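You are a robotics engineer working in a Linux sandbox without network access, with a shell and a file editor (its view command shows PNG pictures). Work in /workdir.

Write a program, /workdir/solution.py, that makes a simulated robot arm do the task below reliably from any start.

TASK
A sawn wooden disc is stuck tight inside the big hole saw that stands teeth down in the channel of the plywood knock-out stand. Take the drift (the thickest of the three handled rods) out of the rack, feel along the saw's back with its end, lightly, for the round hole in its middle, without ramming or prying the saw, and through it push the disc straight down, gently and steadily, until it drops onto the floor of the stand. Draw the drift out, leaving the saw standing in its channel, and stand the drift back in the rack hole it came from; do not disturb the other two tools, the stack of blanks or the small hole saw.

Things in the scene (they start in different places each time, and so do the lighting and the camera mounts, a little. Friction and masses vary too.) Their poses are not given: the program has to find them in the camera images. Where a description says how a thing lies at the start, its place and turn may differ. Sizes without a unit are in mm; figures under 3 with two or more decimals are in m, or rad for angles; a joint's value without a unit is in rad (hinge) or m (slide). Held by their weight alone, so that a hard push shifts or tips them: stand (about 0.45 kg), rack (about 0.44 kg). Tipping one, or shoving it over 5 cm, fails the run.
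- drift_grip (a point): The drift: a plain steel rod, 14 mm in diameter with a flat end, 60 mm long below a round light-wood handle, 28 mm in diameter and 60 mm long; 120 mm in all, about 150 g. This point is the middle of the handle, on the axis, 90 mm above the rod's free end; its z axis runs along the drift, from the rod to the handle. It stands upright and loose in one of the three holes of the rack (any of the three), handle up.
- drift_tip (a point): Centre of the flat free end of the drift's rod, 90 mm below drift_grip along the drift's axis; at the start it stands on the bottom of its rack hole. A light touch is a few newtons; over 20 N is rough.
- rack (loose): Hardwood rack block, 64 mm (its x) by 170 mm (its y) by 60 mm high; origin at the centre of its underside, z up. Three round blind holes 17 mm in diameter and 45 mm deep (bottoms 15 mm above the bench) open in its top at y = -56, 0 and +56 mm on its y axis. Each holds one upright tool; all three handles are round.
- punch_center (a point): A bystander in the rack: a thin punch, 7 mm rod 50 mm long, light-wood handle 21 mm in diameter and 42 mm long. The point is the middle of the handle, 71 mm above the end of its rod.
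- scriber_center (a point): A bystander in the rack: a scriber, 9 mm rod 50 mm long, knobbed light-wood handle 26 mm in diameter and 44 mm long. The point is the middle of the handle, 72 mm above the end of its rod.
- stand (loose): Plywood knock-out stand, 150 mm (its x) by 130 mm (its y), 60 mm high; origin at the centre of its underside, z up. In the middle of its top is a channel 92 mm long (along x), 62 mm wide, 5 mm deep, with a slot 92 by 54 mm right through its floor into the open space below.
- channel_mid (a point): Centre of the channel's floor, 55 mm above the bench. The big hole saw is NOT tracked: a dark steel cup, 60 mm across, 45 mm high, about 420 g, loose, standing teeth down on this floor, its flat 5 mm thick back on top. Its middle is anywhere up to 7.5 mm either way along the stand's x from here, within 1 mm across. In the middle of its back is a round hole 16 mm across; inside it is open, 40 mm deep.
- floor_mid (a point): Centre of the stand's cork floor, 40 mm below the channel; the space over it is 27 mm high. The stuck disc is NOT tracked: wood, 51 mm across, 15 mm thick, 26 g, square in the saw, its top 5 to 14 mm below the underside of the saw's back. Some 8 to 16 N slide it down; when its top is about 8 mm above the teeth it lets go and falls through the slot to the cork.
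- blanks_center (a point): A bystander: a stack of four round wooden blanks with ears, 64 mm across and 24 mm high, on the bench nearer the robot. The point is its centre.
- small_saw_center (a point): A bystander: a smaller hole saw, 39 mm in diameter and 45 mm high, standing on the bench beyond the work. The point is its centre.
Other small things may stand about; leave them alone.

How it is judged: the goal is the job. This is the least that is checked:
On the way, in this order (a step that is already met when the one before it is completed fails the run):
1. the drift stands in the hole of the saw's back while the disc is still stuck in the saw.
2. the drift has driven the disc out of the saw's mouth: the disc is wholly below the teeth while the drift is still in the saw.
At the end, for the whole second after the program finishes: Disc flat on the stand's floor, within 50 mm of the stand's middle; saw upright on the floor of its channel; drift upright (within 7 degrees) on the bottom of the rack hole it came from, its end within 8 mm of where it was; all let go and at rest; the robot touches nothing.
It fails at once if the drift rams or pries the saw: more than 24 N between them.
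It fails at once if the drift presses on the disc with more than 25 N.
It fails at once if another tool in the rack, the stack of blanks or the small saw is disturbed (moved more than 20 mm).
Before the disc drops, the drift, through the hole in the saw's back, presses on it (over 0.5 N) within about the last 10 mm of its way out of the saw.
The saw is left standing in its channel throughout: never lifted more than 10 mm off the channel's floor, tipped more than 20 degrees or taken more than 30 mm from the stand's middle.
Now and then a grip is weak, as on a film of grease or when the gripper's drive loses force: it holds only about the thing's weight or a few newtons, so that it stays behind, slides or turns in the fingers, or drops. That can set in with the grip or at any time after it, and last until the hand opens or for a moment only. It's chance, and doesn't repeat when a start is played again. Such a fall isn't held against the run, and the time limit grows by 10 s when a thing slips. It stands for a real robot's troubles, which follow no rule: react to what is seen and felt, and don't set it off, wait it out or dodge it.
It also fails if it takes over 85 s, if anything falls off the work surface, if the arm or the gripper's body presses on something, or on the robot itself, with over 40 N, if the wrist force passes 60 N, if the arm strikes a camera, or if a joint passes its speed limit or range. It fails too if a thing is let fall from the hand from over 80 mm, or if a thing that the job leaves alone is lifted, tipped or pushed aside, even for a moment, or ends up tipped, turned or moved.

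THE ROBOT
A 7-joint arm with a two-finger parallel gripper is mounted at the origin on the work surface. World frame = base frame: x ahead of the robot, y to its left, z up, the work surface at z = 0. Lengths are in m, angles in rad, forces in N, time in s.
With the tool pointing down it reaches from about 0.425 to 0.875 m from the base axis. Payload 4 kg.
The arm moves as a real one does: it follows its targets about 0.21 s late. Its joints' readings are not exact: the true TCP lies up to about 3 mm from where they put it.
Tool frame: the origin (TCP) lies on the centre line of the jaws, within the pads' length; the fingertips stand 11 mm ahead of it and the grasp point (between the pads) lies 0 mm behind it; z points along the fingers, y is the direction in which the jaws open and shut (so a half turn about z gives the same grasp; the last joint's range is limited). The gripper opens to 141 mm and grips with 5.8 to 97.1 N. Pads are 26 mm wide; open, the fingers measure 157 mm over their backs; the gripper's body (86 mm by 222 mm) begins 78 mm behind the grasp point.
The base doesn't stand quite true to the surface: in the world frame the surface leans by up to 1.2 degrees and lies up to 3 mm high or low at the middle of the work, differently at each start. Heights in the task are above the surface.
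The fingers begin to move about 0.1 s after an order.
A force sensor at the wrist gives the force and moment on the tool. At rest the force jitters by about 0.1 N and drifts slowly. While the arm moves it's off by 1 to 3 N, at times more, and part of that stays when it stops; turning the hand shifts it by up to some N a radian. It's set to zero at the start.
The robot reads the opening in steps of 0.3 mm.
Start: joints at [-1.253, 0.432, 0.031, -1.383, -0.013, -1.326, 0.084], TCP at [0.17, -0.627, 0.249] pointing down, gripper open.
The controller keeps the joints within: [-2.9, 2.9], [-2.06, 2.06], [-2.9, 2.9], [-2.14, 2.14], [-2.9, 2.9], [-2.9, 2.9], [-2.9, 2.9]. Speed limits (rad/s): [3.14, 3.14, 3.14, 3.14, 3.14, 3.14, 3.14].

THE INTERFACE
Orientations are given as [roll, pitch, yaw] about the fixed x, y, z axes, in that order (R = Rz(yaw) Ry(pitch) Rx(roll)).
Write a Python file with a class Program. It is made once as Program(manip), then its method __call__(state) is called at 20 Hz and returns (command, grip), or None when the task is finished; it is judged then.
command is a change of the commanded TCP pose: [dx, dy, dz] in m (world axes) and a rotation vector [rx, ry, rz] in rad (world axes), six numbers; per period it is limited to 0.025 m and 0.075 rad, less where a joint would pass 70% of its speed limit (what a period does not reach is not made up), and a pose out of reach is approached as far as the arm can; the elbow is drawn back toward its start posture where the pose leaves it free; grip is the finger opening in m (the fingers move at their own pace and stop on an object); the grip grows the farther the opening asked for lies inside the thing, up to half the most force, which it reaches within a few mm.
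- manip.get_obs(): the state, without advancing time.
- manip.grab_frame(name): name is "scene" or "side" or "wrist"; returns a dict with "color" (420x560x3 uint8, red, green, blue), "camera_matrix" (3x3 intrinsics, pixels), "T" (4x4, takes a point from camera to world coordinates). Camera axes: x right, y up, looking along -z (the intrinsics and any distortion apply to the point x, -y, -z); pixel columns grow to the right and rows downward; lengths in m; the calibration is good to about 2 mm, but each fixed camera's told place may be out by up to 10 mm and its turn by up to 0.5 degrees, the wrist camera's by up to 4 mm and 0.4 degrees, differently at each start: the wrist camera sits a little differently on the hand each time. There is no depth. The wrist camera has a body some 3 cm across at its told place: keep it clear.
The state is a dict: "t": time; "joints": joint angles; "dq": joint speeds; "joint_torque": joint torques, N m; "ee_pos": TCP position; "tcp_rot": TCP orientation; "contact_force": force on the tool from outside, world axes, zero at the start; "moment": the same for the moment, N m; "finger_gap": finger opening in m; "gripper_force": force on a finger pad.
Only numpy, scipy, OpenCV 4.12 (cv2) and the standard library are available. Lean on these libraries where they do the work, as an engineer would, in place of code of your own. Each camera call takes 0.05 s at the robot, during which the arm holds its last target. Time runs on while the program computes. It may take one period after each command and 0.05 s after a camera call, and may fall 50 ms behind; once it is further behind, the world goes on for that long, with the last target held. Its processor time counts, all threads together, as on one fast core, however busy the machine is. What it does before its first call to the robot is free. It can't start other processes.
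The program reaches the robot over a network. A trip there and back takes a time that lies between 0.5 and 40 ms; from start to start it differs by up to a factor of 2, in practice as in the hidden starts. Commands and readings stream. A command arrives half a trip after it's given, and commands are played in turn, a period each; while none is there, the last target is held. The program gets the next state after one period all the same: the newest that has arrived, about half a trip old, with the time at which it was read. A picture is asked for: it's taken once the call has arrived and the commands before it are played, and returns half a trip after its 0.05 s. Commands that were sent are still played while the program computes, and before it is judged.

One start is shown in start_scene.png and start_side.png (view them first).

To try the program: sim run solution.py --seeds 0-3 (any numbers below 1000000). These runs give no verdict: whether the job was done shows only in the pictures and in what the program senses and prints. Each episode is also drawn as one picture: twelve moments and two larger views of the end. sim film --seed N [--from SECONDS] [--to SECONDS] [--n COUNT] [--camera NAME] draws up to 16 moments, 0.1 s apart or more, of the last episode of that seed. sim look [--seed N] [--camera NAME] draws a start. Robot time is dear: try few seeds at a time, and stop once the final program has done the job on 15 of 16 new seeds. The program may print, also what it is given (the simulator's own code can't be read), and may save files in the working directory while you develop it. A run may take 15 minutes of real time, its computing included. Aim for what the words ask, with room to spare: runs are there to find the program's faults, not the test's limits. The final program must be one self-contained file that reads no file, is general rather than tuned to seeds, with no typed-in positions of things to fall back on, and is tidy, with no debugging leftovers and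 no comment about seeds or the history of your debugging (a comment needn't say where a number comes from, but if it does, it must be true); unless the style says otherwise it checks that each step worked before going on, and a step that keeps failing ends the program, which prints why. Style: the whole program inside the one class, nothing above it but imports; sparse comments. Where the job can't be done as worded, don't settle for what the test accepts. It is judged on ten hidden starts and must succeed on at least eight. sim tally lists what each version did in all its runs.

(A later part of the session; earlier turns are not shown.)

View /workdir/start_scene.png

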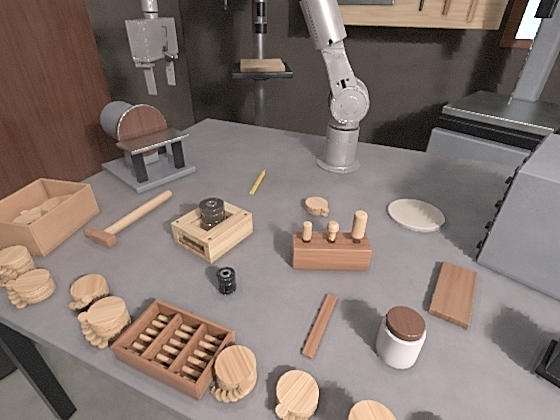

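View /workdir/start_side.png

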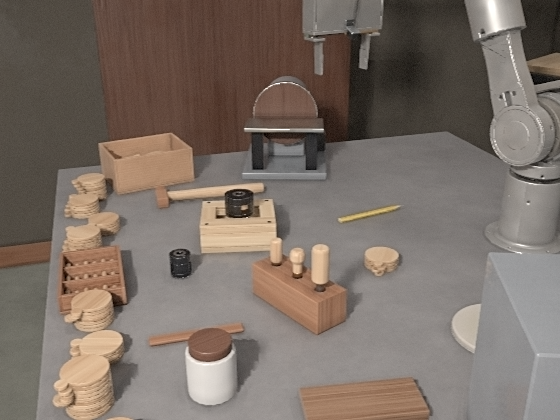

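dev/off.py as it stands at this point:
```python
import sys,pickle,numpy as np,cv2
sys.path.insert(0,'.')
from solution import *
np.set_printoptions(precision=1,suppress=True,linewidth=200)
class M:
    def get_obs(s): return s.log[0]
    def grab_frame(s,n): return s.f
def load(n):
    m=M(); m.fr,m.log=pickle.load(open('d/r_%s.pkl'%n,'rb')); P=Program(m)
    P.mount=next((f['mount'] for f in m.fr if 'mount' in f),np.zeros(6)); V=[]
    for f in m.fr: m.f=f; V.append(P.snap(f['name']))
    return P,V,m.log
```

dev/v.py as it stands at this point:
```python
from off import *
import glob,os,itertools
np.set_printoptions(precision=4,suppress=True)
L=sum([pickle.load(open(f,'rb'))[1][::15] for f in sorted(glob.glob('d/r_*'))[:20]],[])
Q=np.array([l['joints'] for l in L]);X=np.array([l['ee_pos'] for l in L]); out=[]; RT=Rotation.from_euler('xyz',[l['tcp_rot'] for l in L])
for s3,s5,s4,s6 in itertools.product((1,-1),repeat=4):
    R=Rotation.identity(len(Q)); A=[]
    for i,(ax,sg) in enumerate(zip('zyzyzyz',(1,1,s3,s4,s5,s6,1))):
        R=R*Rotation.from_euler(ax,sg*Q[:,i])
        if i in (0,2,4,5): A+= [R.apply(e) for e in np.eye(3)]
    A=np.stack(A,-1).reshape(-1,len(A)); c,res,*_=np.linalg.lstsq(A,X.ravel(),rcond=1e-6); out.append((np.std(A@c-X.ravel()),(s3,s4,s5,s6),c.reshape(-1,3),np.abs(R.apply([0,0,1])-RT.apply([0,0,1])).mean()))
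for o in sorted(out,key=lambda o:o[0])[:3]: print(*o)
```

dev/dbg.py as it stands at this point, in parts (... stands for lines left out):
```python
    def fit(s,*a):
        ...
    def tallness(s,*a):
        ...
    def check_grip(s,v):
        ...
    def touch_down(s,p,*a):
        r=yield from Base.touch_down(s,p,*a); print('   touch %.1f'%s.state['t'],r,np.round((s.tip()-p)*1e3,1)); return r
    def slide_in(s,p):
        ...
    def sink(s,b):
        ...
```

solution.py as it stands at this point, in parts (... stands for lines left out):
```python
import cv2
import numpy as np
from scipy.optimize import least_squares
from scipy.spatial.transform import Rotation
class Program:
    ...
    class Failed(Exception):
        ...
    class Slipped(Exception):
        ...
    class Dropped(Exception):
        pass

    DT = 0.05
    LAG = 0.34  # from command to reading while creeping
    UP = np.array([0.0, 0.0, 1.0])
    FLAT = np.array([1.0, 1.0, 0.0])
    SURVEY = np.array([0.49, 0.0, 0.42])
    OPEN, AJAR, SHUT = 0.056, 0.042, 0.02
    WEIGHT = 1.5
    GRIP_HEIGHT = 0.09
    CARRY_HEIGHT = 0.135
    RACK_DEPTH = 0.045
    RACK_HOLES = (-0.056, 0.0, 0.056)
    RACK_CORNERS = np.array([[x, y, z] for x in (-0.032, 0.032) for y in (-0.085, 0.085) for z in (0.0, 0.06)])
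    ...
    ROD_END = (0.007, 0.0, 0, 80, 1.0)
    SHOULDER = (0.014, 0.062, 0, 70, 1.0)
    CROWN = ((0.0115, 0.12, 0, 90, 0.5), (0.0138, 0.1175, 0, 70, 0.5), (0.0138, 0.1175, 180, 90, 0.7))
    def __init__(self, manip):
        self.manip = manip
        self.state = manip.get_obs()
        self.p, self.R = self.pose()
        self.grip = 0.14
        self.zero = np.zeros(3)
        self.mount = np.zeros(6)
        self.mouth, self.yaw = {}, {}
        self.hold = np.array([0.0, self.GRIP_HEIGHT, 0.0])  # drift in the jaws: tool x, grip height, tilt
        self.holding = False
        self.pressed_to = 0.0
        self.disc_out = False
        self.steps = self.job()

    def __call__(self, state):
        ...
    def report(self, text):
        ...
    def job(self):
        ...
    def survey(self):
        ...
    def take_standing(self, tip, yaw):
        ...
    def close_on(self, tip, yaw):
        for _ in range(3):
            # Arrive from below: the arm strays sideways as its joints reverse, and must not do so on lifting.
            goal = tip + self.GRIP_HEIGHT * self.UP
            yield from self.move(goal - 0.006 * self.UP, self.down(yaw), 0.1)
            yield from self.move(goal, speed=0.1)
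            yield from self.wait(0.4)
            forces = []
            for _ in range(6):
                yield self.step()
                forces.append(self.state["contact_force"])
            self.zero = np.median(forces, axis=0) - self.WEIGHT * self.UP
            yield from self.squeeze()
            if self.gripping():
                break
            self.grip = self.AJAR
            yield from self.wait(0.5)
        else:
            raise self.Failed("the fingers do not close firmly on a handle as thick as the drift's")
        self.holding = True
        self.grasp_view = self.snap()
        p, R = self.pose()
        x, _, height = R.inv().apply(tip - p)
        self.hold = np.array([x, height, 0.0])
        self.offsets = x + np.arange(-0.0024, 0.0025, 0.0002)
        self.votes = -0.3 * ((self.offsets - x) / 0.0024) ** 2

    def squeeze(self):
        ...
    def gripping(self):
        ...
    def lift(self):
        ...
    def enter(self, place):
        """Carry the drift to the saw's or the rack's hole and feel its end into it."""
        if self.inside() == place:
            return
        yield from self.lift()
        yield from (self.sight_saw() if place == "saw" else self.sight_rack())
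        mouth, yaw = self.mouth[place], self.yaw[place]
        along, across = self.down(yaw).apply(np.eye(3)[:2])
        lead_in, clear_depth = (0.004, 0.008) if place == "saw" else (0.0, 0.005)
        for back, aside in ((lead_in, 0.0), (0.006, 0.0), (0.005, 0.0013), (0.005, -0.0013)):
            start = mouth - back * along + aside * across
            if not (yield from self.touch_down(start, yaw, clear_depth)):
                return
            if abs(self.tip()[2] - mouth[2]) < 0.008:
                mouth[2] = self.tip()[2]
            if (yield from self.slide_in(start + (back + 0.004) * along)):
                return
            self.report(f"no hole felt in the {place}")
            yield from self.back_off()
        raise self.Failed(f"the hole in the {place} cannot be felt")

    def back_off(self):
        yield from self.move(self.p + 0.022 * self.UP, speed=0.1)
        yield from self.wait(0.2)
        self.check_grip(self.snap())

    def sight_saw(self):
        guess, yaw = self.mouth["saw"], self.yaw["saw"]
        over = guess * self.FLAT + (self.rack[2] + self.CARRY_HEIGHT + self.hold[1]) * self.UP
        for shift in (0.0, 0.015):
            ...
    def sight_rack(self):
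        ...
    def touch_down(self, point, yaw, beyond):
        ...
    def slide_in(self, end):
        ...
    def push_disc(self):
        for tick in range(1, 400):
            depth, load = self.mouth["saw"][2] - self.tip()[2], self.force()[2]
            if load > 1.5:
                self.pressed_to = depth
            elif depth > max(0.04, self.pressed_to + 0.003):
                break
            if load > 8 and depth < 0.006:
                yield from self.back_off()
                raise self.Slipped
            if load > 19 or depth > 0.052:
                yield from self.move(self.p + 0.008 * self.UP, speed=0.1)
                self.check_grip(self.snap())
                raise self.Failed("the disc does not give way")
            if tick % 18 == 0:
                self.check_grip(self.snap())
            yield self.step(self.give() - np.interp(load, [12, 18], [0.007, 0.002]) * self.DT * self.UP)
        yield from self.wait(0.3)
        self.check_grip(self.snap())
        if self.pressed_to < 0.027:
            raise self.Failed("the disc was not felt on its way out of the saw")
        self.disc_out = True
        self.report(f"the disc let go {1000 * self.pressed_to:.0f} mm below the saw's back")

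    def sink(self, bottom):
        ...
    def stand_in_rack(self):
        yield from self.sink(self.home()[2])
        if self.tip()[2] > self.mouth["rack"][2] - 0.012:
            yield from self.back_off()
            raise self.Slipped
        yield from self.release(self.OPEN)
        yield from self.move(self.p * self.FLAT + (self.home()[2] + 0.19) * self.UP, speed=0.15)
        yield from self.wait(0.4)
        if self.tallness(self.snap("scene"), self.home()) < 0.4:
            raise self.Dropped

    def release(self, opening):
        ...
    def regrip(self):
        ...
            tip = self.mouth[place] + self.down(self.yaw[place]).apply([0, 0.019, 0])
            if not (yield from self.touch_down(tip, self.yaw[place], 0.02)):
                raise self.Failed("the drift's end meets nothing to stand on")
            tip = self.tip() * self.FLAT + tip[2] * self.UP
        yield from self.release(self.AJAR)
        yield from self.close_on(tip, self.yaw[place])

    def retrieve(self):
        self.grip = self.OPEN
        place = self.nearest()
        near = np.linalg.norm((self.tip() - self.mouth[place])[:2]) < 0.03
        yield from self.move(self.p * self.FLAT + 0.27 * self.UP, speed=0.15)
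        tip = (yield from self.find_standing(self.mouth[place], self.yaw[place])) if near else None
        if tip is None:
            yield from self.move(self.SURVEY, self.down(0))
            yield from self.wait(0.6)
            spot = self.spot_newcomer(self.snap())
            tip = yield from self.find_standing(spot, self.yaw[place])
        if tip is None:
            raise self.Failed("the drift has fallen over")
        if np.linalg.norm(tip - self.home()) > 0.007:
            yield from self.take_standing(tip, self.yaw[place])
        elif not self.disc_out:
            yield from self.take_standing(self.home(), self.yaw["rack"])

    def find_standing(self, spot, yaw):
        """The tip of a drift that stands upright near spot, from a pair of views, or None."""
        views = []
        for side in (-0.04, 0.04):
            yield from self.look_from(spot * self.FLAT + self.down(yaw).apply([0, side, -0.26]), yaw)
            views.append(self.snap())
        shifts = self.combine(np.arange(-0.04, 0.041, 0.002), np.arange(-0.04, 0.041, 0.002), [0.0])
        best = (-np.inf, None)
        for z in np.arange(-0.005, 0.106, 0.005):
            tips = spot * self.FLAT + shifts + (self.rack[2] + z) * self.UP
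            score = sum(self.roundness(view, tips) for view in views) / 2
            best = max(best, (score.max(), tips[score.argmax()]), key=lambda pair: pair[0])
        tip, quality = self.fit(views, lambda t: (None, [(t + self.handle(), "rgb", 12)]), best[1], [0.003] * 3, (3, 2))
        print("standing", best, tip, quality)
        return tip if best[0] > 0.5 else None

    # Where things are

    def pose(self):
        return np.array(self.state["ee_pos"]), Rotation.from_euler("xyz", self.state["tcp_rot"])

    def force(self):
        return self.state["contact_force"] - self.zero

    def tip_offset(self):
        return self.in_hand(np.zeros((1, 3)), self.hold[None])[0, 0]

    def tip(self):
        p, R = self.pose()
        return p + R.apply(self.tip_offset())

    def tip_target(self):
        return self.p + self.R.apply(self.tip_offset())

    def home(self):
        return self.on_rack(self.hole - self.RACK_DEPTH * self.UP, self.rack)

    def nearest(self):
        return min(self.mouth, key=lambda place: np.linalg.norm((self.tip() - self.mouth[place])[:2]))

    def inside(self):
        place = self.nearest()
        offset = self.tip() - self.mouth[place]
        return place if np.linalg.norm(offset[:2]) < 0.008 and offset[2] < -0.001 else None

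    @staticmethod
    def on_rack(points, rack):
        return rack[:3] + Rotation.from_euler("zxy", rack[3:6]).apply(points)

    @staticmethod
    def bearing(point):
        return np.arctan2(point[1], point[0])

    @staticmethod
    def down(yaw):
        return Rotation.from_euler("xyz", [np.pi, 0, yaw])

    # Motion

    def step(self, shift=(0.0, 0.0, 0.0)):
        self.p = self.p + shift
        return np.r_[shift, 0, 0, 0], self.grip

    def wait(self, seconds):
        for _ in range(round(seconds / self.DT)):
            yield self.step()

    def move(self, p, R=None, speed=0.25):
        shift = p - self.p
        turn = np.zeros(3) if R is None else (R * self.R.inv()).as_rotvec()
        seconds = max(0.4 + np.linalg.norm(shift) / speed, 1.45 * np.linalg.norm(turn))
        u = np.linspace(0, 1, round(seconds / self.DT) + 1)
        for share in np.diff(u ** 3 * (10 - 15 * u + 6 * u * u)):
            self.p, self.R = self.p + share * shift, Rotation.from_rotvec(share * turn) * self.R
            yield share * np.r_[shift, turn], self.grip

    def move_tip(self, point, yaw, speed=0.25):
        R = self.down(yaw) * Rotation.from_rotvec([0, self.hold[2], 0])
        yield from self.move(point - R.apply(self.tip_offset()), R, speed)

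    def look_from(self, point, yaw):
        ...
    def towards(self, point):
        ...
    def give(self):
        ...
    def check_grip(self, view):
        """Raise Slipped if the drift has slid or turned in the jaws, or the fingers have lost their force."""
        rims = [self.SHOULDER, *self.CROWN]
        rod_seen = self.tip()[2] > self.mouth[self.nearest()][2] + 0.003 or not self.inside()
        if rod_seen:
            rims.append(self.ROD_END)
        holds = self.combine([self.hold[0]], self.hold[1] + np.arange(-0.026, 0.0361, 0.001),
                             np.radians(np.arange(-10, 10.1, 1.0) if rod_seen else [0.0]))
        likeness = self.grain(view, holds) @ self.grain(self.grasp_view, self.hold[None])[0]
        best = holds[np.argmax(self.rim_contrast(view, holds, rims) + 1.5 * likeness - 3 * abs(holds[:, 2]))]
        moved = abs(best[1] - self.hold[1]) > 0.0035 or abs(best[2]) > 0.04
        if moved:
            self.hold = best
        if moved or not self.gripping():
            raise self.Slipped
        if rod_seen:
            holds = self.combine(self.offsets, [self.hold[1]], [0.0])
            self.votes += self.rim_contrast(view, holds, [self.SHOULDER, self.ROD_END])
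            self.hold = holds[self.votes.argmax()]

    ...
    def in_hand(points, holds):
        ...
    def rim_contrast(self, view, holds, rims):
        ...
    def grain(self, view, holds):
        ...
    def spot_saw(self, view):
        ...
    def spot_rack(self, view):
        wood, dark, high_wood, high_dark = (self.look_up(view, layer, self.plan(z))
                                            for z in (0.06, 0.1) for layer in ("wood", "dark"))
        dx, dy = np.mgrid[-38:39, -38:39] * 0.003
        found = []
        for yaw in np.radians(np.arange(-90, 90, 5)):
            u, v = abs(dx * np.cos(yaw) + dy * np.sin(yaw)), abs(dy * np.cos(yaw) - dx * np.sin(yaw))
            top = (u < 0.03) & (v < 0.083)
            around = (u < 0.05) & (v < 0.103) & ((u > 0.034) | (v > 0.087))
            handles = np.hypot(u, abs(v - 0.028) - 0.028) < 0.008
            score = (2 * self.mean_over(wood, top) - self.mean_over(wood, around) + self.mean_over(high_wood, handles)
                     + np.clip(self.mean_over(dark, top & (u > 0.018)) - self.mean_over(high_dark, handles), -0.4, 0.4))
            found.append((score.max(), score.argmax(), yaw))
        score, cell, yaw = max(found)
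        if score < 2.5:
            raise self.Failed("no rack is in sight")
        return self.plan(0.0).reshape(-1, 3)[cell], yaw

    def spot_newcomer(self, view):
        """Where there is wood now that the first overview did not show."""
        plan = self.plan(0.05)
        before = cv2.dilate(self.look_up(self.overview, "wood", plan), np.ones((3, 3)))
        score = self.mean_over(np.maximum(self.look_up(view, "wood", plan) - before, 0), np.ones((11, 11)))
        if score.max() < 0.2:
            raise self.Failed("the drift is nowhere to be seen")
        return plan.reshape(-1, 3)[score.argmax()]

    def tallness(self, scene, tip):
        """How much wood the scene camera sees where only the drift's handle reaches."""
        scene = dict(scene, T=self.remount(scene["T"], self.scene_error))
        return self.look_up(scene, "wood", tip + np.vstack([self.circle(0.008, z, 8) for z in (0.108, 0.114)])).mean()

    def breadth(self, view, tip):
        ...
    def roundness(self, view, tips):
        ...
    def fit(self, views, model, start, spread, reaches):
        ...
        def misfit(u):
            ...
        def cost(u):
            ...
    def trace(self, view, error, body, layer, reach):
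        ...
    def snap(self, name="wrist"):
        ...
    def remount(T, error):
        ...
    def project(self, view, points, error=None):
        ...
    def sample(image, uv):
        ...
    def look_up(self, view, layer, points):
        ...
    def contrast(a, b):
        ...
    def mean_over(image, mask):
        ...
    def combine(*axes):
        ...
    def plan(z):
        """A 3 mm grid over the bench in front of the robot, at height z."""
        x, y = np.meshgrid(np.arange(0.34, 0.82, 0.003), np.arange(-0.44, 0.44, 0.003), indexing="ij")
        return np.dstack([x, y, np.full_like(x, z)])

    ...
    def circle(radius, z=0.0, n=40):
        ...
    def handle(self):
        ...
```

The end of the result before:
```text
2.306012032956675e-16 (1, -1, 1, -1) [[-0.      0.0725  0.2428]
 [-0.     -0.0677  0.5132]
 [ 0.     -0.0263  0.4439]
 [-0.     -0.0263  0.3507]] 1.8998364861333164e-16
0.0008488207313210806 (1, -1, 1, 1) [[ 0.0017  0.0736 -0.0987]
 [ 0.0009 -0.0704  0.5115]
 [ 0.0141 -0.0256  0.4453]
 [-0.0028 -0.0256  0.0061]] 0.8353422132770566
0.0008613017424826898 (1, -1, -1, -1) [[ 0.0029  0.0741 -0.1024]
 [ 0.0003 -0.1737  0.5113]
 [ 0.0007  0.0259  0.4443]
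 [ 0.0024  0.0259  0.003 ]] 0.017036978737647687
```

```bash
cd /workdir; python3 - <<'E'
s=open('solution.py').read()
def rep(a,b):
    global s
    assert s.count(a)==1,(s.count(a),a); s=s.replace(a,b)
def between(a,b,new):
    global s
    i=s.index(a); j=s.index(b,i); s=s[:i]+new+s[j:]
between('''        lead_in, clear_depth =''','''    def back_off''','''        lead_in, clear_depth = (0.004, 0.008) if place == "saw" else (0.0, 0.005)
        passes = ((lead_in, 0.0), (0.005, 0.0007), (0.005, -0.0007), (0.005, 0.002), (0.005, -0.002))
        for back, aside in passes[self.misses[place]:]:
            start = mouth - back * along + aside * across
            if not (yield from self.touch_down(start, yaw, clear_depth)):
                return
            if abs(self.tip()[2] - mouth[2]) < 0.008:
                mouth[2] = self.tip()[2]
            if (yield from self.slide_in(start + (back + 0.0035) * along)):
                return
            self.report(f"no hole felt in the {place}")
            self.misses[place] += 1
            # In a weak grip the drift turns instead of sliding; going back sets it upright for a new grip.
            doubt = self.misses[place] == 1
            if doubt and (yield from self.slide_in(start - (0.003 if place == "rack" else 0.0) * along)):
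                return
            yield from self.back_off()
            if doubt:
                raise self.Slipped
        raise self.Failed(f"the hole in the {place} cannot be felt")

''')
rep("        self.mouth, self.yaw = {}, {}\n",'''        self.mouth, self.yaw = {}, {}
        self.misses = {"saw": 0, "rack": 0}
''')
rep('''        self.grasp_view = self.snap()
''','''        self.grasp_view = self.last_view = self.snap()
''')
rep('''        self.hold = np.array([x, height, 0.0])
        self.offsets''','''        self.hold = np.array([x, height, 0.0])
        if not self.inside():
            holds = self.combine(x + np.arange(-0.01, 0.0101, 0.0004), [height], [0.0])
            self.hold = holds[self.rim_contrast(self.grasp_view, holds, [self.SHOULDER, *self.CROWN]).argmax()]
        self.offsets''')
rep('''self.offsets = x + np.arange(-0.0024, 0.0025, 0.0002)
        self.votes = -0.3 * ((self.offsets - x) / 0.0024) ** 2''','''self.offsets = self.hold[0] + np.linspace(-0.0024, 0.0024, 25)
        self.votes = -0.3 * np.linspace(-1, 1, 25) ** 2''')
between('''        rod_seen = self.tip()''','''        if moved or not''','''        rod_seen = not self.inside()
        if rod_seen:
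            rims.append(self.ROD_END)
        holds = self.combine([self.hold[0]], self.hold[1] + np.arange(-0.026, 0.0361, 0.001),
                             np.radians(np.arange(-10, 10.1, 1.0) if rod_seen else [0.0]))
        known = sum(self.grain(v, self.hold[None])[0] for v in (self.grasp_view, self.last_view))
        score = self.rim_contrast(view, holds, rims) + 0.9 * self.grain(view, holds) @ known - 3 * abs(holds[:, 2])
        far = (abs(holds[:, 1] - self.hold[1]) > 0.0035) | (abs(holds[:, 2]) > 0.04)
        moved = score[far].max() > score[~far].max() + 0.1
        if moved:
            self.hold = holds[score.argmax()]
''')
rep('''            raise self.Slipped
        if rod_seen:
''','''            raise self.Slipped
        self.last_view = view
        if rod_seen:
''')
between('''    def retrieve(self):''','''    # Where things are''','''    def retrieve(self):
        self.grip = self.OPEN
        place = self.nearest()
        spot, yaw, tip = self.mouth[place], self.yaw[place], None
        over_hole = np.linalg.norm((self.tip() - spot)[:2]) < 0.015
        yield from self.move(self.p * self.FLAT + 0.26 * self.UP)
        if over_hole:
            tip = self.spot_standing((yield from self.look_twice(spot, yaw)), spot)
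        if tip is None:
            yield from self.move(self.SURVEY, self.down(0), 0.28)
            yield from self.wait(0.5)
            overview = self.snap()
            spot = self.spot_newcomer(overview)
            yaw = self.bearing(spot)
            views = yield from self.look_twice(spot, yaw)
            tip = self.spot_standing(views, spot)
            if tip is None:
                spot, yaw = yield from self.stand_up(*self.spot_lying(views, spot), self.relief(overview))
                tip = self.spot_standing((yield from self.look_twice(spot, yaw)), spot)
            if tip is None:
                raise self.Failed("the drift does not stay standing")
        if np.linalg.norm(tip - self.home()) > 0.007:
            yield from self.take_standing(tip, yaw)
        elif not self.disc_out:
            yield from self.take_standing(self.home(), self.yaw["rack"])

    def look_twice(self, spot, yaw):
        views = []
        for side in (-0.04, 0.04):
            yield from self.look_from(spot * self.FLAT + self.down(yaw).apply([0, side, -0.26]), yaw)
            views.append(self.snap())
        return views

    def stand_up(self, middle, heading, pitch, relief):
        """Take a lying drift with the hand aslant, swing it upright and stand it on the bench."""
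        sign = 1 if np.cos(heading - self.bearing(middle)) > 0 else -1
        yaw = heading + (sign < 0) * np.pi
        for lean in np.radians([40, 32, 25, 18, 12]):
            point = middle * self.FLAT + (self.rack[2] + 0.011 * np.cos(lean) + 0.013 * np.sin(lean)) * self.UP
            if self.has_room(point, self.down(yaw, -sign * lean), relief):
                break
        else:
            raise self.Failed("the drift lies where the hand cannot get at it")
        tilt = sign * (np.pi / 2 - pitch - lean)
        spot, end_yaw = self.standing_room(point, self.down(yaw, -sign * lean), tilt, relief)

        self.grip, self.hold = self.AJAR, np.array([0.0, 0.0, -sign * lean])
        yield from self.touch_down(point, yaw, 0.008)
        yield from self.move(self.p + 0.002 * self.UP)
        yield from self.squeeze()
        if not self.gripping():
            raise self.Dropped
        self.holding, self.hold = True, np.array([0.0, self.GRIP_HEIGHT, tilt])
        yield from self.move(self.p + 0.2 * self.UP, speed=0.2)
        yield from self.move_tip(spot + 0.13 * self.UP, end_yaw)
        if not (yield from self.touch_down(spot, end_yaw, 0.015)):
            raise self.Failed("the drift's end meets nothing to stand on")
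        yield from self.release(self.OPEN)
        yield from self.move(self.p + 0.13 * self.UP, speed=0.2)
        return spot, end_yaw

    def standing_room(self, point, R, tilt, relief):
        """A clear place near point, and a yaw across the arm, at which the tilted hand can stand the drift."""
        plan = self.plan(self.rack[2])[::7, ::7]
        spots = plan[cv2.dilate(relief, np.ones((21, 21)))[::7, ::7] < self.rack[2]]
        options = [(spot, self.bearing(spot) + turn) for spot in spots if 0.5 < np.linalg.norm(spot) < 0.74
                   for turn in (-2.0, -1.57, -1.1, 1.1, 1.57, 2.0)]
        turns = (Rotation.from_euler("yxz", [[tilt, np.pi, yaw] for _, yaw in options]) * R.inv()).magnitude()
        for i in np.argsort([np.linalg.norm(spot - point) for spot, _ in options] + 0.15 * turns):
            spot, yaw = options[i]
            if self.has_room(spot + self.GRIP_HEIGHT * self.UP, self.down(yaw, tilt), relief):
                return spot, yaw
        raise self.Failed("there is no room to stand the drift up")

    def has_room(self, p, R, relief):
        """Whether the arm can reach this pose with fingers, body, camera and wrist clear of the relief."""
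        wrist = p + R.apply([0, 0, -0.351])
        if not 0.475 < np.linalg.norm(wrist - 0.243 * self.UP) < 0.92:
            return False
        hand = p + R.apply(np.vstack([
            self.combine([-0.013, 0.013], [-0.03, -0.021, 0.021, 0.03], [0.011, -0.015, -0.04]),
            self.combine(np.linspace(-0.043, 0.043, 5), np.linspace(-0.111, 0.111, 12), [-0.076, -0.11, -0.15]),
            self.combine([0.06, 0.105], [-0.04, 0.0], [-0.165, -0.2]),
            self.combine([-0.06, 0.06], [-0.06, 0.06], [-0.27, -0.35, -0.41])]))
        cells = np.round((hand[:, :2] - self.PLAN[:2, 0]) / 0.003).astype(int)
        i, j = np.clip(cells, 0, np.array(relief.shape) - 1).T
        return (hand[:, 2] > relief[i, j]).all()

''')
rep('''    def tallness(self''','''    def spot_standing(self, views, spot):
        """The tip of a drift that stands upright near spot, or None."""
        shifts = self.combine(np.arange(-0.04, 0.041, 0.002), np.arange(-0.04, 0.041, 0.002), [0.0])
        best = (-np.inf, None)
        for z in np.arange(-0.005, 0.106, 0.005):
            tips = spot * self.FLAT + shifts + (self.rack[2] + z) * self.UP
            score = np.min([self.roundness(view, tips) for view in views], axis=0)
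            best = max(best, (score.max(), tips[score.argmax()]), key=lambda pair: pair[0])
        tip, quality = self.fit(views, lambda t: (None, [(t + self.handle(), "rgb", 12)]), best[1], [0.003] * 3, (3, 2))
        print("standing", best, tip, quality)
        return tip if best[0] > 0.5 and quality > 0.5 else None

    def spot_lying(self, views, spot):
        """The middle of a lying drift's handle, and the heading and pitch from its tip to there."""
        steps = np.arange(-0.03, 0.031, 0.003)
        x, y, heading = self.combine(spot[0] + steps, spot[1] + steps, np.radians(np.arange(0, 360, 8))).T[..., None]

        def seen(layer, along, across):
            u, v = self.combine(along, across).T
            c, s = np.cos(heading), np.sin(heading)
            points = np.stack([x + u * c - v * s, y + u * s + v * c, np.full_like(u * c, self.rack[2] + 0.014)], axis=-1)
            return self.look_up(views[0], layer, points)

        handle, rod = np.linspace(-0.026, 0.026, 4), np.linspace(-0.085, -0.04, 4)
        score = (seen("wood", handle, [-0.01, 0.01]).mean(axis=1) - seen("wood", handle, [-0.019, 0.019]).mean(axis=1)
                 + self.contrast(seen("log", rod, [-0.004, 0.004]), seen("log", rod, [-0.011, 0.011])))
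        i = score.argmax()

        def model(q):
            R = Rotation.from_euler("yz", [np.pi / 2 - q[4], q[3]])
            parts = (self.handle(), np.vstack([self.circle(0.007, z, 12) for z in (0.0, 0.06)]))
            handle, rod = (q[:3] + R.apply(part - self.GRIP_HEIGHT * self.UP) for part in parts)
            return None, [(handle, "chroma", 10), (rod, "rgb", 12)]

        q, quality = self.fit(views, model, [x[i, 0], y[i, 0], self.rack[2] + 0.015, heading[i, 0], 0.06],
                              [0.005, 0.005, 0.005, 0.1, 0.03], (4, 3, 2))
        if quality < 0.35 or q[2] > self.rack[2] + 0.03:
            raise self.Failed("the drift neither stands upright nor lies flat on the bench")
        return q[:3], q[3], q[4]

    def relief(self, overview):
        """Over the plan, a height that clears everything but the drift."""
        plan = self.plan(0.03)
        taken = True
        for view in (self.overview, overview):
            grey = self.look_up(view, "grey", plan)
            taken = taken & ((self.look_up(view, "wood", plan) > 0.5) | ((grey > 0) & (grey < 0.5 * np.median(grey))))
        height = np.where(taken, 0.066, -0.01).astype(np.float32)
        tall = [(self.mouth["saw"], 0.04)] + [(self.on_rack([0, y, 0], self.rack), 0.022)
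                                              for y in self.RACK_HOLES if y != self.hole[1]]
        for centre, radius in tall:
            height[np.linalg.norm((plan - centre)[..., :2], axis=-1) < radius] = 0.115
        return cv2.dilate(height, np.ones((3, 3))) + np.float32(self.rack[2])

    def tallness(self''')
rep('''    def down(yaw):
        return Rotation.from_euler("xyz", [np.pi, 0, yaw])''','''    def down(yaw, tilt=0.0):
        return Rotation.from_euler("yxz", [tilt, np.pi, yaw])''')
rep("R = self.down(yaw) * Rotation.from_rotvec([0, self.hold[2], 0])","R = self.down(yaw, self.hold[2])")
rep('''    @staticmethod
    def plan(z):''','''    def plan(self, z):''')
rep("np.meshgrid(np.arange(0.34, 0.82, 0.003), np.arange(-0.44, 0.44, 0.003), indexing=\"ij\")","np.meshgrid(*(np.arange(*span, 0.003) for span in self.PLAN), indexing=\"ij\")")
rep("self.PLAN[:2, 0]","self.PLAN[:, 0]")
rep("    OPEN, AJAR","    PLAN = np.array([[0.34, 0.82], [-0.44, 0.44]])\n    OPEN, AJAR")
open('solution.py','w').write(s)
E
cat >> dev/dbg.py <<'E'
    def has_room(s,p,R,r):
        ok=Base.has_room(s,p,R,r)
        if ok: print('   room',p,R.apply([0,0,1]))
        return ok
E
source dev/inj.sh; inj "[('carry1',0.9,.6)]" 10-12
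```

```text
seed 10: stopped at 85.00 s: out of time (85.0 s, 1.09 s of it while the program computed)
  peaks (forces smoothed over 0.04 s; joint_speed as a share of its limit): {'wrist_N': 10.37, 'joint_speed': 0.68}
  printed:
       fit 10.7 [612.3 230.   -0.8 244.7   7.3   5.6  19.5   1.9   0.9   0.3  -0.   -4.3  -1.2] 0.98
       fit 10.7 [-8.6  1.6  3.8  1.6  5.7 -3.9] 0.69
       hold 18.2 [-0.  90.4  0. ] [-0.8 90.4  0. ] 48.54863544926047
       fit 20.9 [527.2 -91.4  99.2] 1.0
       fit 20.9 [527.2 -91.3 100.9] 0.8
       hold 20.9 [-0.8 90.4  0. ] [-1.  90.4  0. ] 48.5488684521988
       touch 26.2 True [ 0.1 -0.  -3.2]
       slide 29.3 True [0.6 0.2 3.3]
     35.3 s  the disc let go 36 mm below the saw's back
     39.8 s  the drift is out of the hand
       fit 43.0 [625.2 189.3  46.2] 0.22
    standing (np.float32(0.5224383), array([0.6247, 0.1915, 0.0492])) [0.6252 0.1893 0.0462] 0.21904761904761905
       fit 49.8 [493.2 149.6  -1.4] 0.38
    standing (np.float32(0.42243665), array([ 0.494 ,  0.15  , -0.0058])) [ 0.4932  0.1496 -0.0014] 0.38095238095238093
       fit 49.8 [ 486.2  152.5   17.8 2081.8   82.8] 0.57
       room [0.4862 0.1525 0.016 ] [ 0.3144 -0.5607 -0.766 ]
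       room [0.487  0.148  0.0892] [-0.2071  0.6794 -0.7039]
       touch 55.9 True [0.1 0.  5.4]
       touch 63.1 True [-0.1  0.5  4.3]
       fit 67.8 [493.3 151.   -7. ] 0.54
    standing (np.float32(0.64151204), array([ 0.493 ,  0.152 , -0.0058])) [ 0.4933  0.151  -0.007 ] 0.5421686746987951
       hold 74.8 [-6.4 90.2  0. ] [-5.8 90.2  0. ] 48.463009488768876
       fit 79.8 [613.9 229.6  -2.  278.3   7.3   5.6] 0.74
       hold 79.8 [-5.8 90.2  0. ] [-5.6 90.2  0. ] 48.46308440901339
    d/r_6241.pkl
seed 11: ran (49.13 s, 0.86 s of it while the program computed)
  peaks (forces smoothed over 0.04 s; joint_speed as a share of its limit): {'wrist_N': 5.67, 'joint_speed': 0.46}
  printed:
       fit 10.5 [ 493.9   89.3   -6.  -200.2   -1.8   -1.    17.7   -1.2    1.7    0.9    1.3    2.3   -0.4] 0.94
       fit 10.5 [ 0.1 -2.5  8.4 -1.6 -2.  -1.4] 0.82
       hold 18.3 [-0.1 90.4  0. ] [-1.1 90.4  0. ] 48.54393117901054
       fit 21.4 [ 421.4 -275.5   94. ] 1.0
       fit 21.4 [ 421.6 -275.1   98.8] 0.88
       hold 21.4 [-1.1 90.4  0. ] [-1.3 90.4  0. ] 48.54345441242913
       touch 26.8 True [ 0.  -0.1 -3. ]
       slide 30.6 True [1.6 0.  3.1]
     36.7 s  the disc let go 36 mm below the saw's back
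       hold 39.4 [-1.3 90.4  0. ] [-1.5 90.4  0. ] 48.54698647813166
     41.2 s  the drift is out of the hand
       fit 47.4 [500.9   8.9 -14.2] 0.33
    standing (np.float32(0.571771), array([ 0.5  ,  0.009, -0.011])) [ 0.5009  0.0089 -0.0142] 0.32926829268292684
       fit 47.4 [ 484.   -27.6    9.8 1342.5  119.1] 0.61
    Stopped at 47.4 s: the drift lies where the hand cannot get at it
    d/r_23194.pkl
seed 12: ran (50.63 s, 1.04 s of it while the program computed)
  peaks (forces smoothed over 0.04 s; joint_speed as a share of its limit): {'wrist_N': 3.51, 'joint_speed': 0.44}
  printed:
       fit 10.5 [ 555.8 -112.2    3.5 -217.9   -8.2  -17.1   15.3    0.6   -1.3   -0.5   -2.5   -1.8   -1. ] 0.94
       fit 10.5 [-0.7  6.   7.7  2.8  2.1  2.7] 0.83
       hold 18.3 [ 0.  90.2  0. ] [-0.4 90.2  0. ] 48.54626582487981
       fit 21.0 [620.4 142.8 103.5] 1.0
       fit 21.0 [620.6 142.7 102.7] 0.9
       hold 21.0 [-0.4 90.2  0. ] [-1.2 90.2  0. ] 48.546524905686965
       touch 25.7 True [ 0.  -0.1 -1.2]
       slide 28.6 True [ 0.4 -0.3  3.1]
     34.7 s  the disc let go 36 mm below the saw's back
       hold 37.4 [-1.2 90.2  0. ] [-1.6 90.2  0. ] 48.54907332708535
     39.2 s  the drift is out of the hand
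       fit 42.4 [ 551.5 -129.5   47.3] 0.3
    standing (np.float32(0.5274696), array([ 0.5506, -0.1284,  0.0485])) [ 0.5515 -0.1295  0.0473] 0.2980769230769231
       fit 49.0 [530.1  45.9  -1.9] 0.32
    standing (np.float32(0.4211881), array([ 0.532 ,  0.047 , -0.0015])) [ 0.5301  0.0459 -0.0019] 0.3176470588235294
       fit 49.0 [ 522.6   51.4   18.  2081.1  116.9] 0.69
    Stopped at 49.0 s: the drift lies where the hand cannot get at it
    d/r_53764.pkl
3 run
```

View /workdir/pics/film_33_10.png

```bash
cd /workdir; ls -t pics | head -5; cat > dev/v.py <<'E'
from off import *
rows=[]
for n,ts in (('6241',(43,49,67)),('23194',(43,45,47)),('53764',(42,45,48))):
    P,V,log=load(n); rows.append(np.hstack([min(V,key=lambda v:abs(v['st']['t']-t))['color'][:300,:,::-1] for t in ts]))
cv2.imwrite('pics/a.png',np.vstack(rows))
E
python3 dev/v.py
```

View /workdir/pics/a.png

```text
The path /workdir/pics/film_33_10.png does not exist. Please provide a valid path.
```

```text
film_44_12.png
film_44_11.png
film_44_10.png
film_41_29.png
film_41_28.png
```

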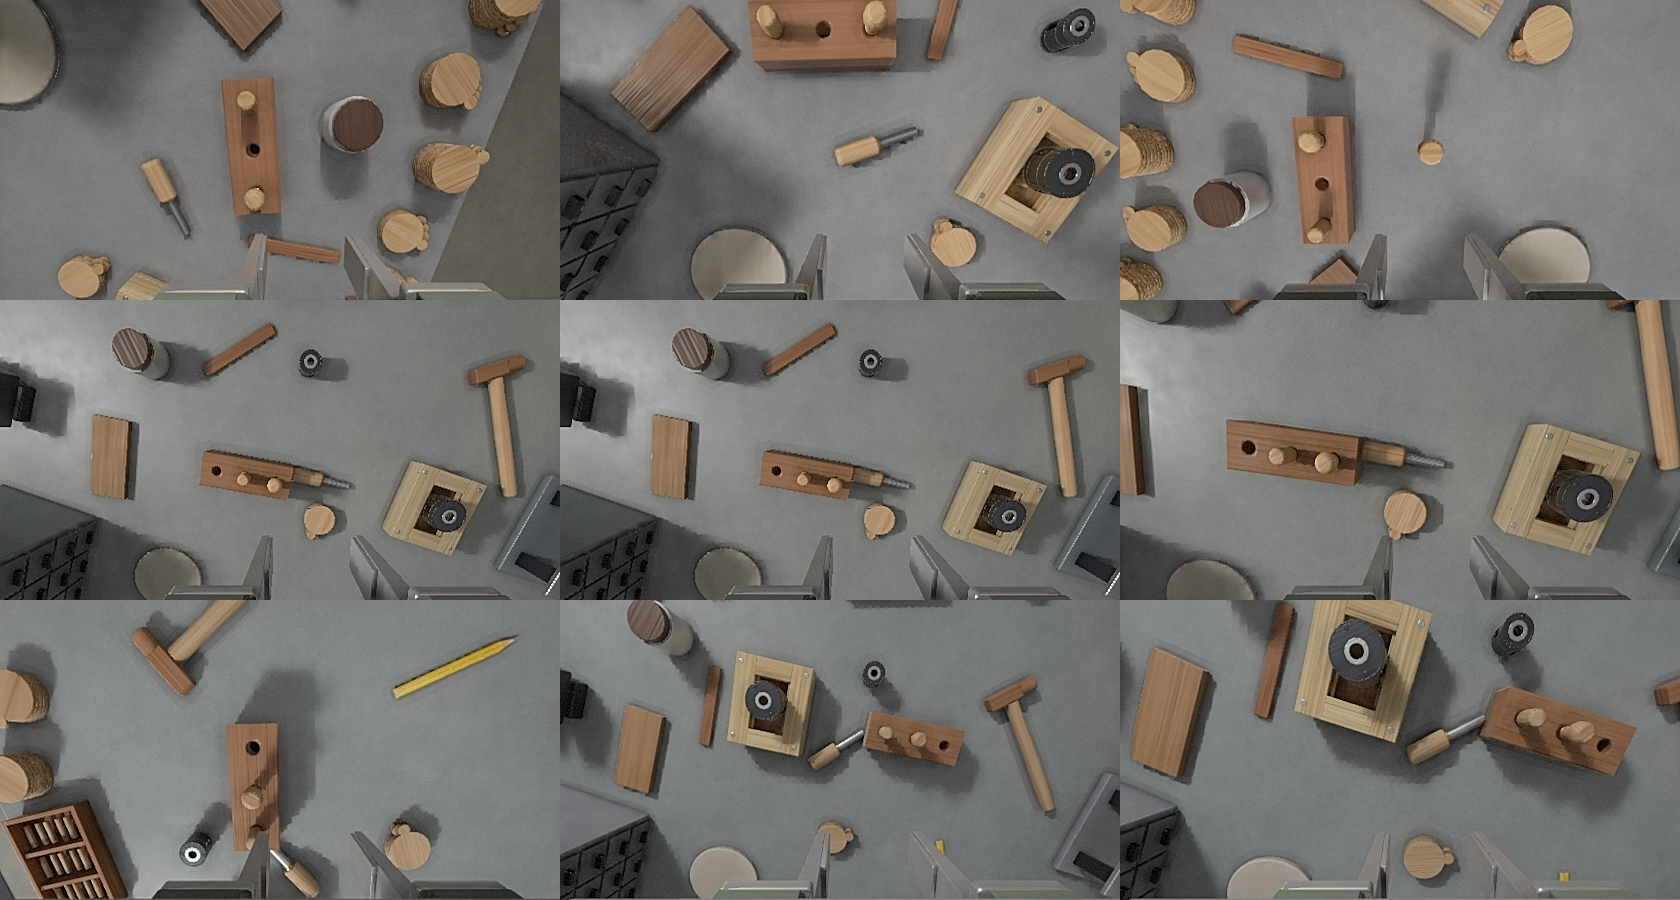

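```bash
cd /workdir; python3 - <<'E'
s=open('solution.py').read()
i=s.index('        tip, quality = self.fit(views, lambda t: (None, [(t + self.handle()'); j=s.index('    def spot_lying')
s=s[:i]+'''        x, quality = self.fit(views, lambda x: (None, [(x[:3] + self.handle() * [x[3], x[3], 1], "rgb", 12)]),
                              np.r_[best[1], 0.95], [0.003, 0.003, 0.006, 0.05], (3, 2, 2))
        self.dbg = best[0], quality, x
        return x[:3] if best[0] > 0.5 and quality > 0.5 else None

'''+s[j:]
open('solution.py','w').write(s)
E
cat > dev/v.py <<'E'
from off import *
import glob,os
def test(P,views,spot,true=None):
    P.spot_standing(views,spot); b,q,x=P.dbg
    print('  %s score %.2f q %.2f'%('POS' if true is not None else 'neg',b,q),(x[:3]-(0 if true is None else true))*1e3,round(x[3],2))
for f in sorted(glob.glob('d/r_*'),key=os.path.getmtime)[-15:]:
    n=f[4:-4]; P,V,log=load(n); c,yaw=P.spot_rack(V[0]); print(n)
    P.rack,q=P.fit(V[2:5],lambda x:(None,[(P.on_rack(P.RACK_CORNERS,x),'chroma',10)]),[*c,yaw,0,0],[.02,.02,.008,.1,.01,.01],(14,6,3,3))
    home=min((P.on_rack([0,y,.015],P.rack) for y in P.RACK_HOLES),key=lambda t:np.linalg.norm(t-V[5]['st']['ee_pos']))
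    test(P,V[3:5],home,home)
    W=[v for v in V if v['name']=='wrist' and abs(v['st']['ee_pos'][2]-.26)<.004]
    for a in range(0,len(W)-1,2):
        R=Rotation.from_euler('xyz',W[a]['st']['tcp_rot']); spot=(W[a]['st']['ee_pos']+W[a+1]['st']['ee_pos'])/2+R.apply([.06,-.015,0])
        print('   t',W[a]['st']['t'],end=''); test(P,W[a:a+2],spot)
E
python3 dev/v.py
```

```text
38763
  POS score 0.72 q 0.79 [-0.8 -0.8 -0.7] 0.98
40015
  POS score 0.60 q 0.24 [  4.2 -21.5  79.1] 0.89
   t 19.775  neg score 0.65 q 0.82 [ 566.7 -129.5   15.9] 1.0
23318
  POS score 0.59 q 0.65 [ 0.6  1.  -2.3] 1.0
64681
  POS score 0.63 q 0.69 [1.1 2.1 3.4] 0.95
62017
  POS score 0.69 q 0.97 [-0.9  2.3  2.4] 0.93
22750
  POS score 0.75 q 0.78 [-1.   1.4 -1.4] 0.99
63699
  POS score 0.58 q 0.51 [-0.3  0.2 -8.9] 0.95
71235
  POS score 0.57 q 0.58 [0.7 1.5 5.8] 0.95
9350
  POS score 0.73 q 0.73 [2.  1.1 0.9] 0.93
92736
  POS score 0.70 q 0.84 [0.4 1.6 0.5] 0.95
59772
  POS score 0.59 q 0.96 [-0.7  0.   0.5] 1.0
99249
  POS score 0.68 q 0.65 [-0.1  2.6  0.1] 0.96
23194
  POS score 0.72 q 0.82 [-0.7  1.2 -1. ] 0.98
   t 46.1  neg score 0.60 q 0.29 [497.1  -5.3  45.2] 0.89
53764
  POS score 0.62 q 0.25 [ 4.8 29.9 74.6] 0.88
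   t 41.0833  neg score 0.53 q 0.30 [ 550.8 -125.5   36.8] 0.96
   t 47.6583  neg score 0.40 q 0.29 [529.8  48.2 -10.9] 0.95
6241
  POS score 0.66 q 0.82 [ 0.9  0.3 -0.2] 0.95
   t 41.7  neg score 0.52 q 0.31 [625.1 188.2  46.3] 0.95
   t 48.4583  neg score 0.42 q 0.34 [494.6 147.7 -14.6] 0.97
   t 66.5333  neg score 0.65 q 0.75 [492.9 150.8  -3. ] 0.93
```

```bash
cd /workdir; python3 - <<'E'
s=open('solution.py').read()
i=s.index('        best = (-np.inf, None)\n'); j=s.index('    def spot_lying')
s=s[:i]+'''        found = []
        for band in np.arange(-0.005, 0.11, 0.005)[:21].reshape(7, 3):
            tips = np.vstack([spot * self.FLAT + shifts + (self.rack[2] + z) * self.UP for z in band])
            score = np.min([self.roundness(view, tips) for view in views], axis=0)
            x, quality = self.fit(views, lambda x: (None, [(x[:3] + self.handle() * [x[3], x[3], 1], "rgb", 12)]),
                                  np.r_[tips[score.argmax()], 0.95], [0.003, 0.003, 0.006, 0.04], (3, 2, 2))
            found.append((quality + score.max(), x[:3]))
        merit, tip = max(found, key=lambda pair: pair[0])
        self.dbg = merit, 0, np.r_[tip,0]
        if abs(tip[2] - self.rack[2]) < 0.008:
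            tip[2] = self.rack[2]
        return tip if merit > 1.08 else None

'''.replace("np.arange(-0.005, 0.11, 0.005)[:21]","np.linspace(-0.003, 0.103, 21)")+s[j:]
open('solution.py','w').write(s)
E
time python3 dev/v.py
```

```text
38763
  POS score 1.49 q 0.00 [-0.8 -0.8 -0.6] 0.0
40015
  POS score 1.35 q 0.00 [-1.3  0.5 -1.6] 0.0
   t 19.775  neg score 1.47 q 0.00 [ 566.7 -129.5   16. ] 0.0
23318
  POS score 1.23 q 0.00 [ 0.5  1.2 -3.1] 0.0
64681
  POS score 1.33 q 0.00 [1.1 2.1 3.2] 0.0
62017
  POS score 1.66 q 0.00 [-0.9  2.3  2.4] 0.0
22750
  POS score 1.45 q 0.00 [-1.   1.5 -1.3] 0.0
63699
  POS score 1.00 q 0.00 [-1.3  0.  -7.3] 0.0
71235
  POS score 1.15 q 0.00 [-1.1  1.   1.7] 0.0
9350
  POS score 1.46 q 0.00 [2.  1.1 0.8] 0.0
92736
  POS score 1.55 q 0.00 [0.4 1.6 0.5] 0.0
59772
  POS score 1.51 q 0.00 [-0.7  0.   0.4] 0.0
99249
  POS score 1.30 q 0.00 [-0.1  2.3 -0.2] 0.0
23194
  POS score 1.49 q 0.00 [-0.7  1.1 -0.8] 0.0
   t 46.1  neg score 0.94 q 0.00 [500.1   8.4 -11.4] 0.0
53764
  POS score 1.24 q 0.00 [-1.   0.9  2.6] 0.0
   t 41.0833  neg score 0.88 q 0.00 [ 532.8 -180.7   11.5] 0.0
   t 47.6583  neg score 0.67 q 0.00 [529.8  48.4  -5.6] 0.0
6241
  POS score 1.48 q 0.00 [ 0.9  0.4 -0.2] 0.0
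   t 41.7  neg score 0.83 q 0.00 [625.1 188.2  46.6] 0.0
   t 48.4583  neg score 0.75 q 0.00 [494.7 148.4 -10.6] 0.0
   t 66.5333  neg score 1.38 q 0.00 [492.9 150.8  -3. ] 0.0

real	0m14.854s
user	0m15.060s
sys	0m0.377s
```

```bash
cd /workdir; python3 - <<'E'
s=open('solution.py').read()
def rep(a,b):
    global s
    assert s.count(a)==1,(s.count(a),a); s=s.replace(a,b)
rep("        self.dbg = merit, 0, np.r_[tip,0]\n","")
rep("merit > 1.08","merit > 1.05")
i=s.index("    def retrieve(self):"); j=s.index("    def look_twice")
s=s[:i]+'''    def retrieve(self):
        self.grip = self.OPEN
        place = self.nearest()
        yaw, tip = self.yaw[place], None
        over_hole = np.linalg.norm((self.tip() - self.mouth[place])[:2]) < 0.015
        yield from self.move(self.p * self.FLAT + 0.26 * self.UP)
        if over_hole:
            tip = self.spot_standing((yield from self.look_twice(self.mouth[place], yaw)), self.mouth[place])
        if tip is None:
            tip, yaw = yield from self.search_bench()
        if np.linalg.norm(tip - self.home()) > 0.008:
            yield from self.take_standing(tip, yaw)
        elif not self.disc_out:
            yield from self.take_standing(self.home(), self.yaw["rack"])

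    def search_bench(self):
        """Find the drift and, if it has fallen over, stand it up. Returns its tip and a yaw to take it at."""
        yield from self.move(self.SURVEY, self.down(0), 0.28)
        yield from self.wait(0.5)
        overview = self.snap()
        spot = self.spot_newcomer(overview)
        if spot is None:
            if self.tallness(self.snap("scene"), self.home()) < 0.4:
                raise self.Failed("the drift is nowhere to be seen")
            return self.home(), self.yaw["rack"]
        yaw = self.bearing(spot)
        views = yield from self.look_twice(spot, yaw)
        tip = self.spot_standing(views, spot)
        if tip is None:
            spot, yaw = yield from self.stand_up(*self.spot_lying(views, spot), self.relief(overview))
            tip = self.spot_standing((yield from self.look_twice(spot, yaw)), spot)
        if tip is None:
            raise self.Failed("the drift does not stay standing")
        return tip, yaw

'''+s[j:]
rep('''        if score.max() < 0.2:
            raise self.Failed("the drift is nowhere to be seen")
        return plan.reshape(-1, 3)[score.argmax()]''','''        return plan.reshape(-1, 3)[score.argmax()] if score.max() > 0.2 else None''')
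rep("first overview did not show.","first overview did not show, or None.")
open('solution.py','w').write(s)
E
cat >> dev/inject.py <<'E'
    def touch_down(s,p,*a):
        r=yield from Base.touch_down(s,p,*a); print('   touch %.1f'%s.state['t'],r,np.round((s.tip()-p)*1e3,1)); return r
    def sight_saw(s):
        yield from s.phase('carry0',Base.sight_saw(s)); s.mouth['saw']=s.mouth['saw']+s.down(s.yaw['saw']).apply(globals().get('ES',[0,0,0]))
    def sight_rack(s):
        yield from s.phase('carry1',Base.sight_rack(s)); s.mouth['rack']=s.mouth['rack']+s.down(s.yaw['rack']).apply(globals().get('ER',[0,0,0]))
E
source dev/inj.sh; inj "[('lift0',2.4,.05),('carry1',.3,.05)]" 30; inj "[]; ES=[0,-.0016,0]" 31;  inj "[]; ER=[.003,0,0]" 32; inj "[('carry0',.75,.3)]" 25-26
```

```text
seed 30: ran (68.28 s, 0.7 s of it while the program computed)
  peaks (forces smoothed over 0.04 s; joint_speed as a share of its limit): {'wrist_N': 3.91, 'joint_speed': 0.45}
  printed:
       fit 10.5 [ 549.4  135.1   -4.2 -246.8   -6.5   -9.8   16.5    1.     0.3    0.4   -1.2   -0.1   -0.3] 1.0
       fit 10.5 [-5.6  2.6 -0.5  0.9  3.1  3.4] 0.85
       hold 18.1 [-0.  90.4  0. ] [ -0.  107.4  17.5] 48.54267896851525
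     18.1 s  the grip on the drift is not sound
       touch 22.3 True [-0.   0.  -0.3]
       hold 26.3 [ 1.4 90.   0. ] [ 1.2 90.   0. ] 48.545811602671165
       fit 28.9 [ 522.5 -205.3   95.8] 1.0
       fit 28.9 [ 522.8 -204.7  100.4] 0.87
       hold 28.9 [ 1.2 90.   0. ] [ 1.4 90.   0. ] 48.54544780188007
       touch 33.9 True [ 0.  -0.  -2.2]
       slide 36.9 True [0.1 0.2 3.2]
     42.9 s  the disc let go 36 mm below the saw's back
       fit 47.9 [ 549.4  135.    -4.4 -247.9   -6.5   -9.8] 0.79
       hold 47.9 [ 1.4 90.   0. ] [  1.4 106.   17.5] 48.55026304721832
     47.9 s  the grip on the drift is not sound
       touch 51.6 True [ 0.  -0.   1.5]
       hold 55.6 [ 0.1 90.   0. ] [-0.1 90.   0. ] 48.550120280706324
       fit 56.7 [ 549.4  135.    -4.3 -246.8   -6.5   -9.8] 0.75
       touch 61.9 False [ 0.   0.  -5.1]
       sink 64.9 -0.5
     66.8 s  done: the disc is out and the drift is back in its hole
    d/r_88549.pkl
1 run
seed 31: ran (51.88 s, 0.58 s of it while the program computed)
  peaks (forces smoothed over 0.04 s; joint_speed as a share of its limit): {'wrist_N': 3.58, 'joint_speed': 0.44}
  printed:
       fit 10.7 [ 569.2 -204.2    0.1  -70.1    2.9  -16.4   11.7   -2.4   -1.9   -0.5   -3.1    3.2   -0.6] 0.95
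       fit 10.7 [ 2.2 -3.1  4.5 -1.2 -3.2 -4. ] 0.84
       hold 18.4 [-0.1 90.1  0. ] [-0.3 90.1  0. ] 48.53879103669897
       fit 21.3 [587.7 229.  100.1] 1.0
       fit 21.3 [587.9 228.5 104.5] 0.86
       touch 26.0 True [ 0.2 -0.  -1.5]
       slide 28.9 True [ 0.6 -0.7  3. ]
     35.0 s  the disc let go 36 mm below the saw's back
       fit 40.2 [ 569.  -203.9    0.6  -70.5    2.9  -16.4] 0.97
       touch 45.5 False [ 0.  -0.  -5.1]
       sink 48.5 -0.6
     50.5 s  done: the disc is out and the drift is back in its hole
    d/r_52674.pkl
1 run
seed 32: ran (54.73 s, 0.47 s of it while the program computed)
  peaks (forces smoothed over 0.04 s; joint_speed as a share of its limit): {'wrist_N': 7.72, 'joint_speed': 0.46}
  printed:
       fit 10.4 [473.9 -98.8   1.9 -66.4  -3.   -6.2  11.8   0.8  -0.4  -0.2  -2.9  -2.   -0.8] 0.96
       fit 10.4 [-2.4 -3.7  6.3 -2.8  1.3  0.7] 0.87
       hold 18.1 [ 0.1 90.   0. ] [-0.3 90.   0. ] 48.54350434761727
       fit 20.2 [497.5 150.  101.9] 1.0
       fit 20.2 [497.6 150.1 101.4] 0.9
       touch 24.5 True [ 0.  -0.   0.3]
       slide 27.3 True [ 0.7 -0.4  3.2]
     33.4 s  the disc let go 36 mm below the saw's back
       hold 36.1 [-0.3 90.   0. ] [-0.5 90.   0. ] 48.54777663946152
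       fit 37.9 [473.8 -98.6   2.6 -65.6  -3.   -6.2] 0.97
       touch 42.3 True [-0.  -0.1 -0.7]
       slide 44.1 False [ 3.  -0.1  0. ]
     44.1 s  no hole felt in the rack
       slide 48.2 True [-2.9 -0.2  3.2]
       sink 51.4 -0.7
     53.3 s  done: the disc is out and the drift is back in its hole
    d/r_87336.pkl
1 run
seed 25: ran (27.76 s, 0.97 s of it while the program computed)
  peaks (forces smoothed over 0.04 s; joint_speed as a share of its limit): {'wrist_N': 5.84, 'joint_speed': 0.46}
  printed:
       fit 10.7 [419.8 183.4   0.8  93.4  -2.8   5.   19.9   2.3   0.3   0.1  -1.5  -3.3  -0.9] 0.98
       fit 10.7 [-3.4  0.3  8.9  2.6  0.3 -0.5] 0.86
       hold 18.3 [-0.2 90.4  0. ] [-0.8 90.4  0. ] 48.54349640532746
     19.6 s  the drift is out of the hand
       fit 26.0 [ 407.    15.5    5.1 1012.6] 0.29
       fit 26.0 [408.6  16.7  14.6 939.4] 0.27
       fit 26.0 [ 405.3    8.4   29.2 1021.3] 0.33
       fit 26.0 [410.8  11.7  43.8 890.5] 0.36
       fit 26.0 [407.7   4.7  57.6 927.2] 0.23
       fit 26.0 [412.6   3.2  82.3 870.7] 0.22
       fit 26.0 [412.9   5.2  90.  910.5] 0.25
       fit 26.0 [ 385.7   12.9   21.3 5069.9  187.9] 0.49
    Stopped at 26.0 s: the drift lies where the hand cannot get at it
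    d/r_9350.pkl
seed 26: stopped at 85.00 s: out of time (85.0 s, 1.28 s of it while the program computed)
  peaks (forces smoothed over 0.04 s; joint_speed as a share of its limit): {'wrist_N': 5.65, 'joint_speed': 0.46}
  printed:
       fit 10.6 [674.3 145.6  -3.3  27.4  -6.5  -0.1  10.3   1.1   1.2   0.6   4.   -2.2  -0.5] 0.99
       fit 10.6 [-8.4  6.7  3.6  4.4  1.6 -4.1] 0.78
       hold 18.2 [-0.1 90.3  0. ] [-0.3 90.3  0. ] 48.547511072829366
     19.5 s  the drift is out of the hand
       fit 25.9 [ 661.1 -108.4   -7.1  903.9] 0.33
       fit 25.9 [ 661.5 -105.9   11.5  866.5] 0.35
       fit 25.9 [ 661.7 -104.8   19.7  848.8] 0.35
       fit 25.9 [ 662.9 -108.3   40.1  872.9] 0.27
       fit 25.9 [ 663.7 -103.8   66.1  883.8] 0.18
       fit 25.9 [ 663.7 -105.5   79.   850.6] 0.22
       fit 25.9 [ 666.1 -105.1   93.7  873.9] 0.27
       fit 25.9 [ 656.9 -104.6   11.8 4746.   128.7] 0.69
       room [ 0.6569 -0.1046  0.0135] [-0.0216  0.6424 -0.766 ]
       room [ 0.655  -0.104   0.0867] [-0.1057 -0.6689 -0.7358]
       touch 33.3 True [0.  0.  0.9]
       touch 40.9 True [-0.3 -0.4  2.3]
       fit 45.5 [ 650.7 -102.7   -5.9  992.6] 0.59
       fit 45.5 [ 650.8 -102.8   -5.2  988.1] 0.57
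       fit 45.5 [ 649.2 -103.     9.3  972.5] 0.45
       fit 45.5 [ 652.1 -107.7   22.8  959.1] 0.26
       fit 45.5 [ 651.6 -102.7   59.5  930.3] 0.35
       fit 45.5 [ 652.5 -104.4   70.8  905.1] 0.22
       fit 45.5 [ 650.8 -108.4   81.7  896.8] 0.14
       hold 52.5 [-2.5 90.   0. ] [-1.9 90.   0. ] 48.54964739643037
       fit 57.3 [ 607.8 -295.1   96.7] 1.0
       fit 57.3 [ 607.9 -294.6  101.9] 0.84
       touch 62.9 True [-0.8 -2.4 -3.8]
       slide 65.8 True [-2.4  0.9  3.2]
     71.9 s  the disc let go 36 mm below the saw's back
       hold 74.5 [-1.9 90.   0. ] [-1.7 90.   0. ] 48.549843546934426
       fit 77.3 [674.5 145.3  -3.   25.6  -6.5  -0.1] 0.8
       hold 77.3 [-1.7 90.   0. ] [-1.9 90.   0. ] 48.54956667171791
       touch 82.7 False [ 0.5  0.1 -5.1]
    d/r_92736.pkl
2 run
```

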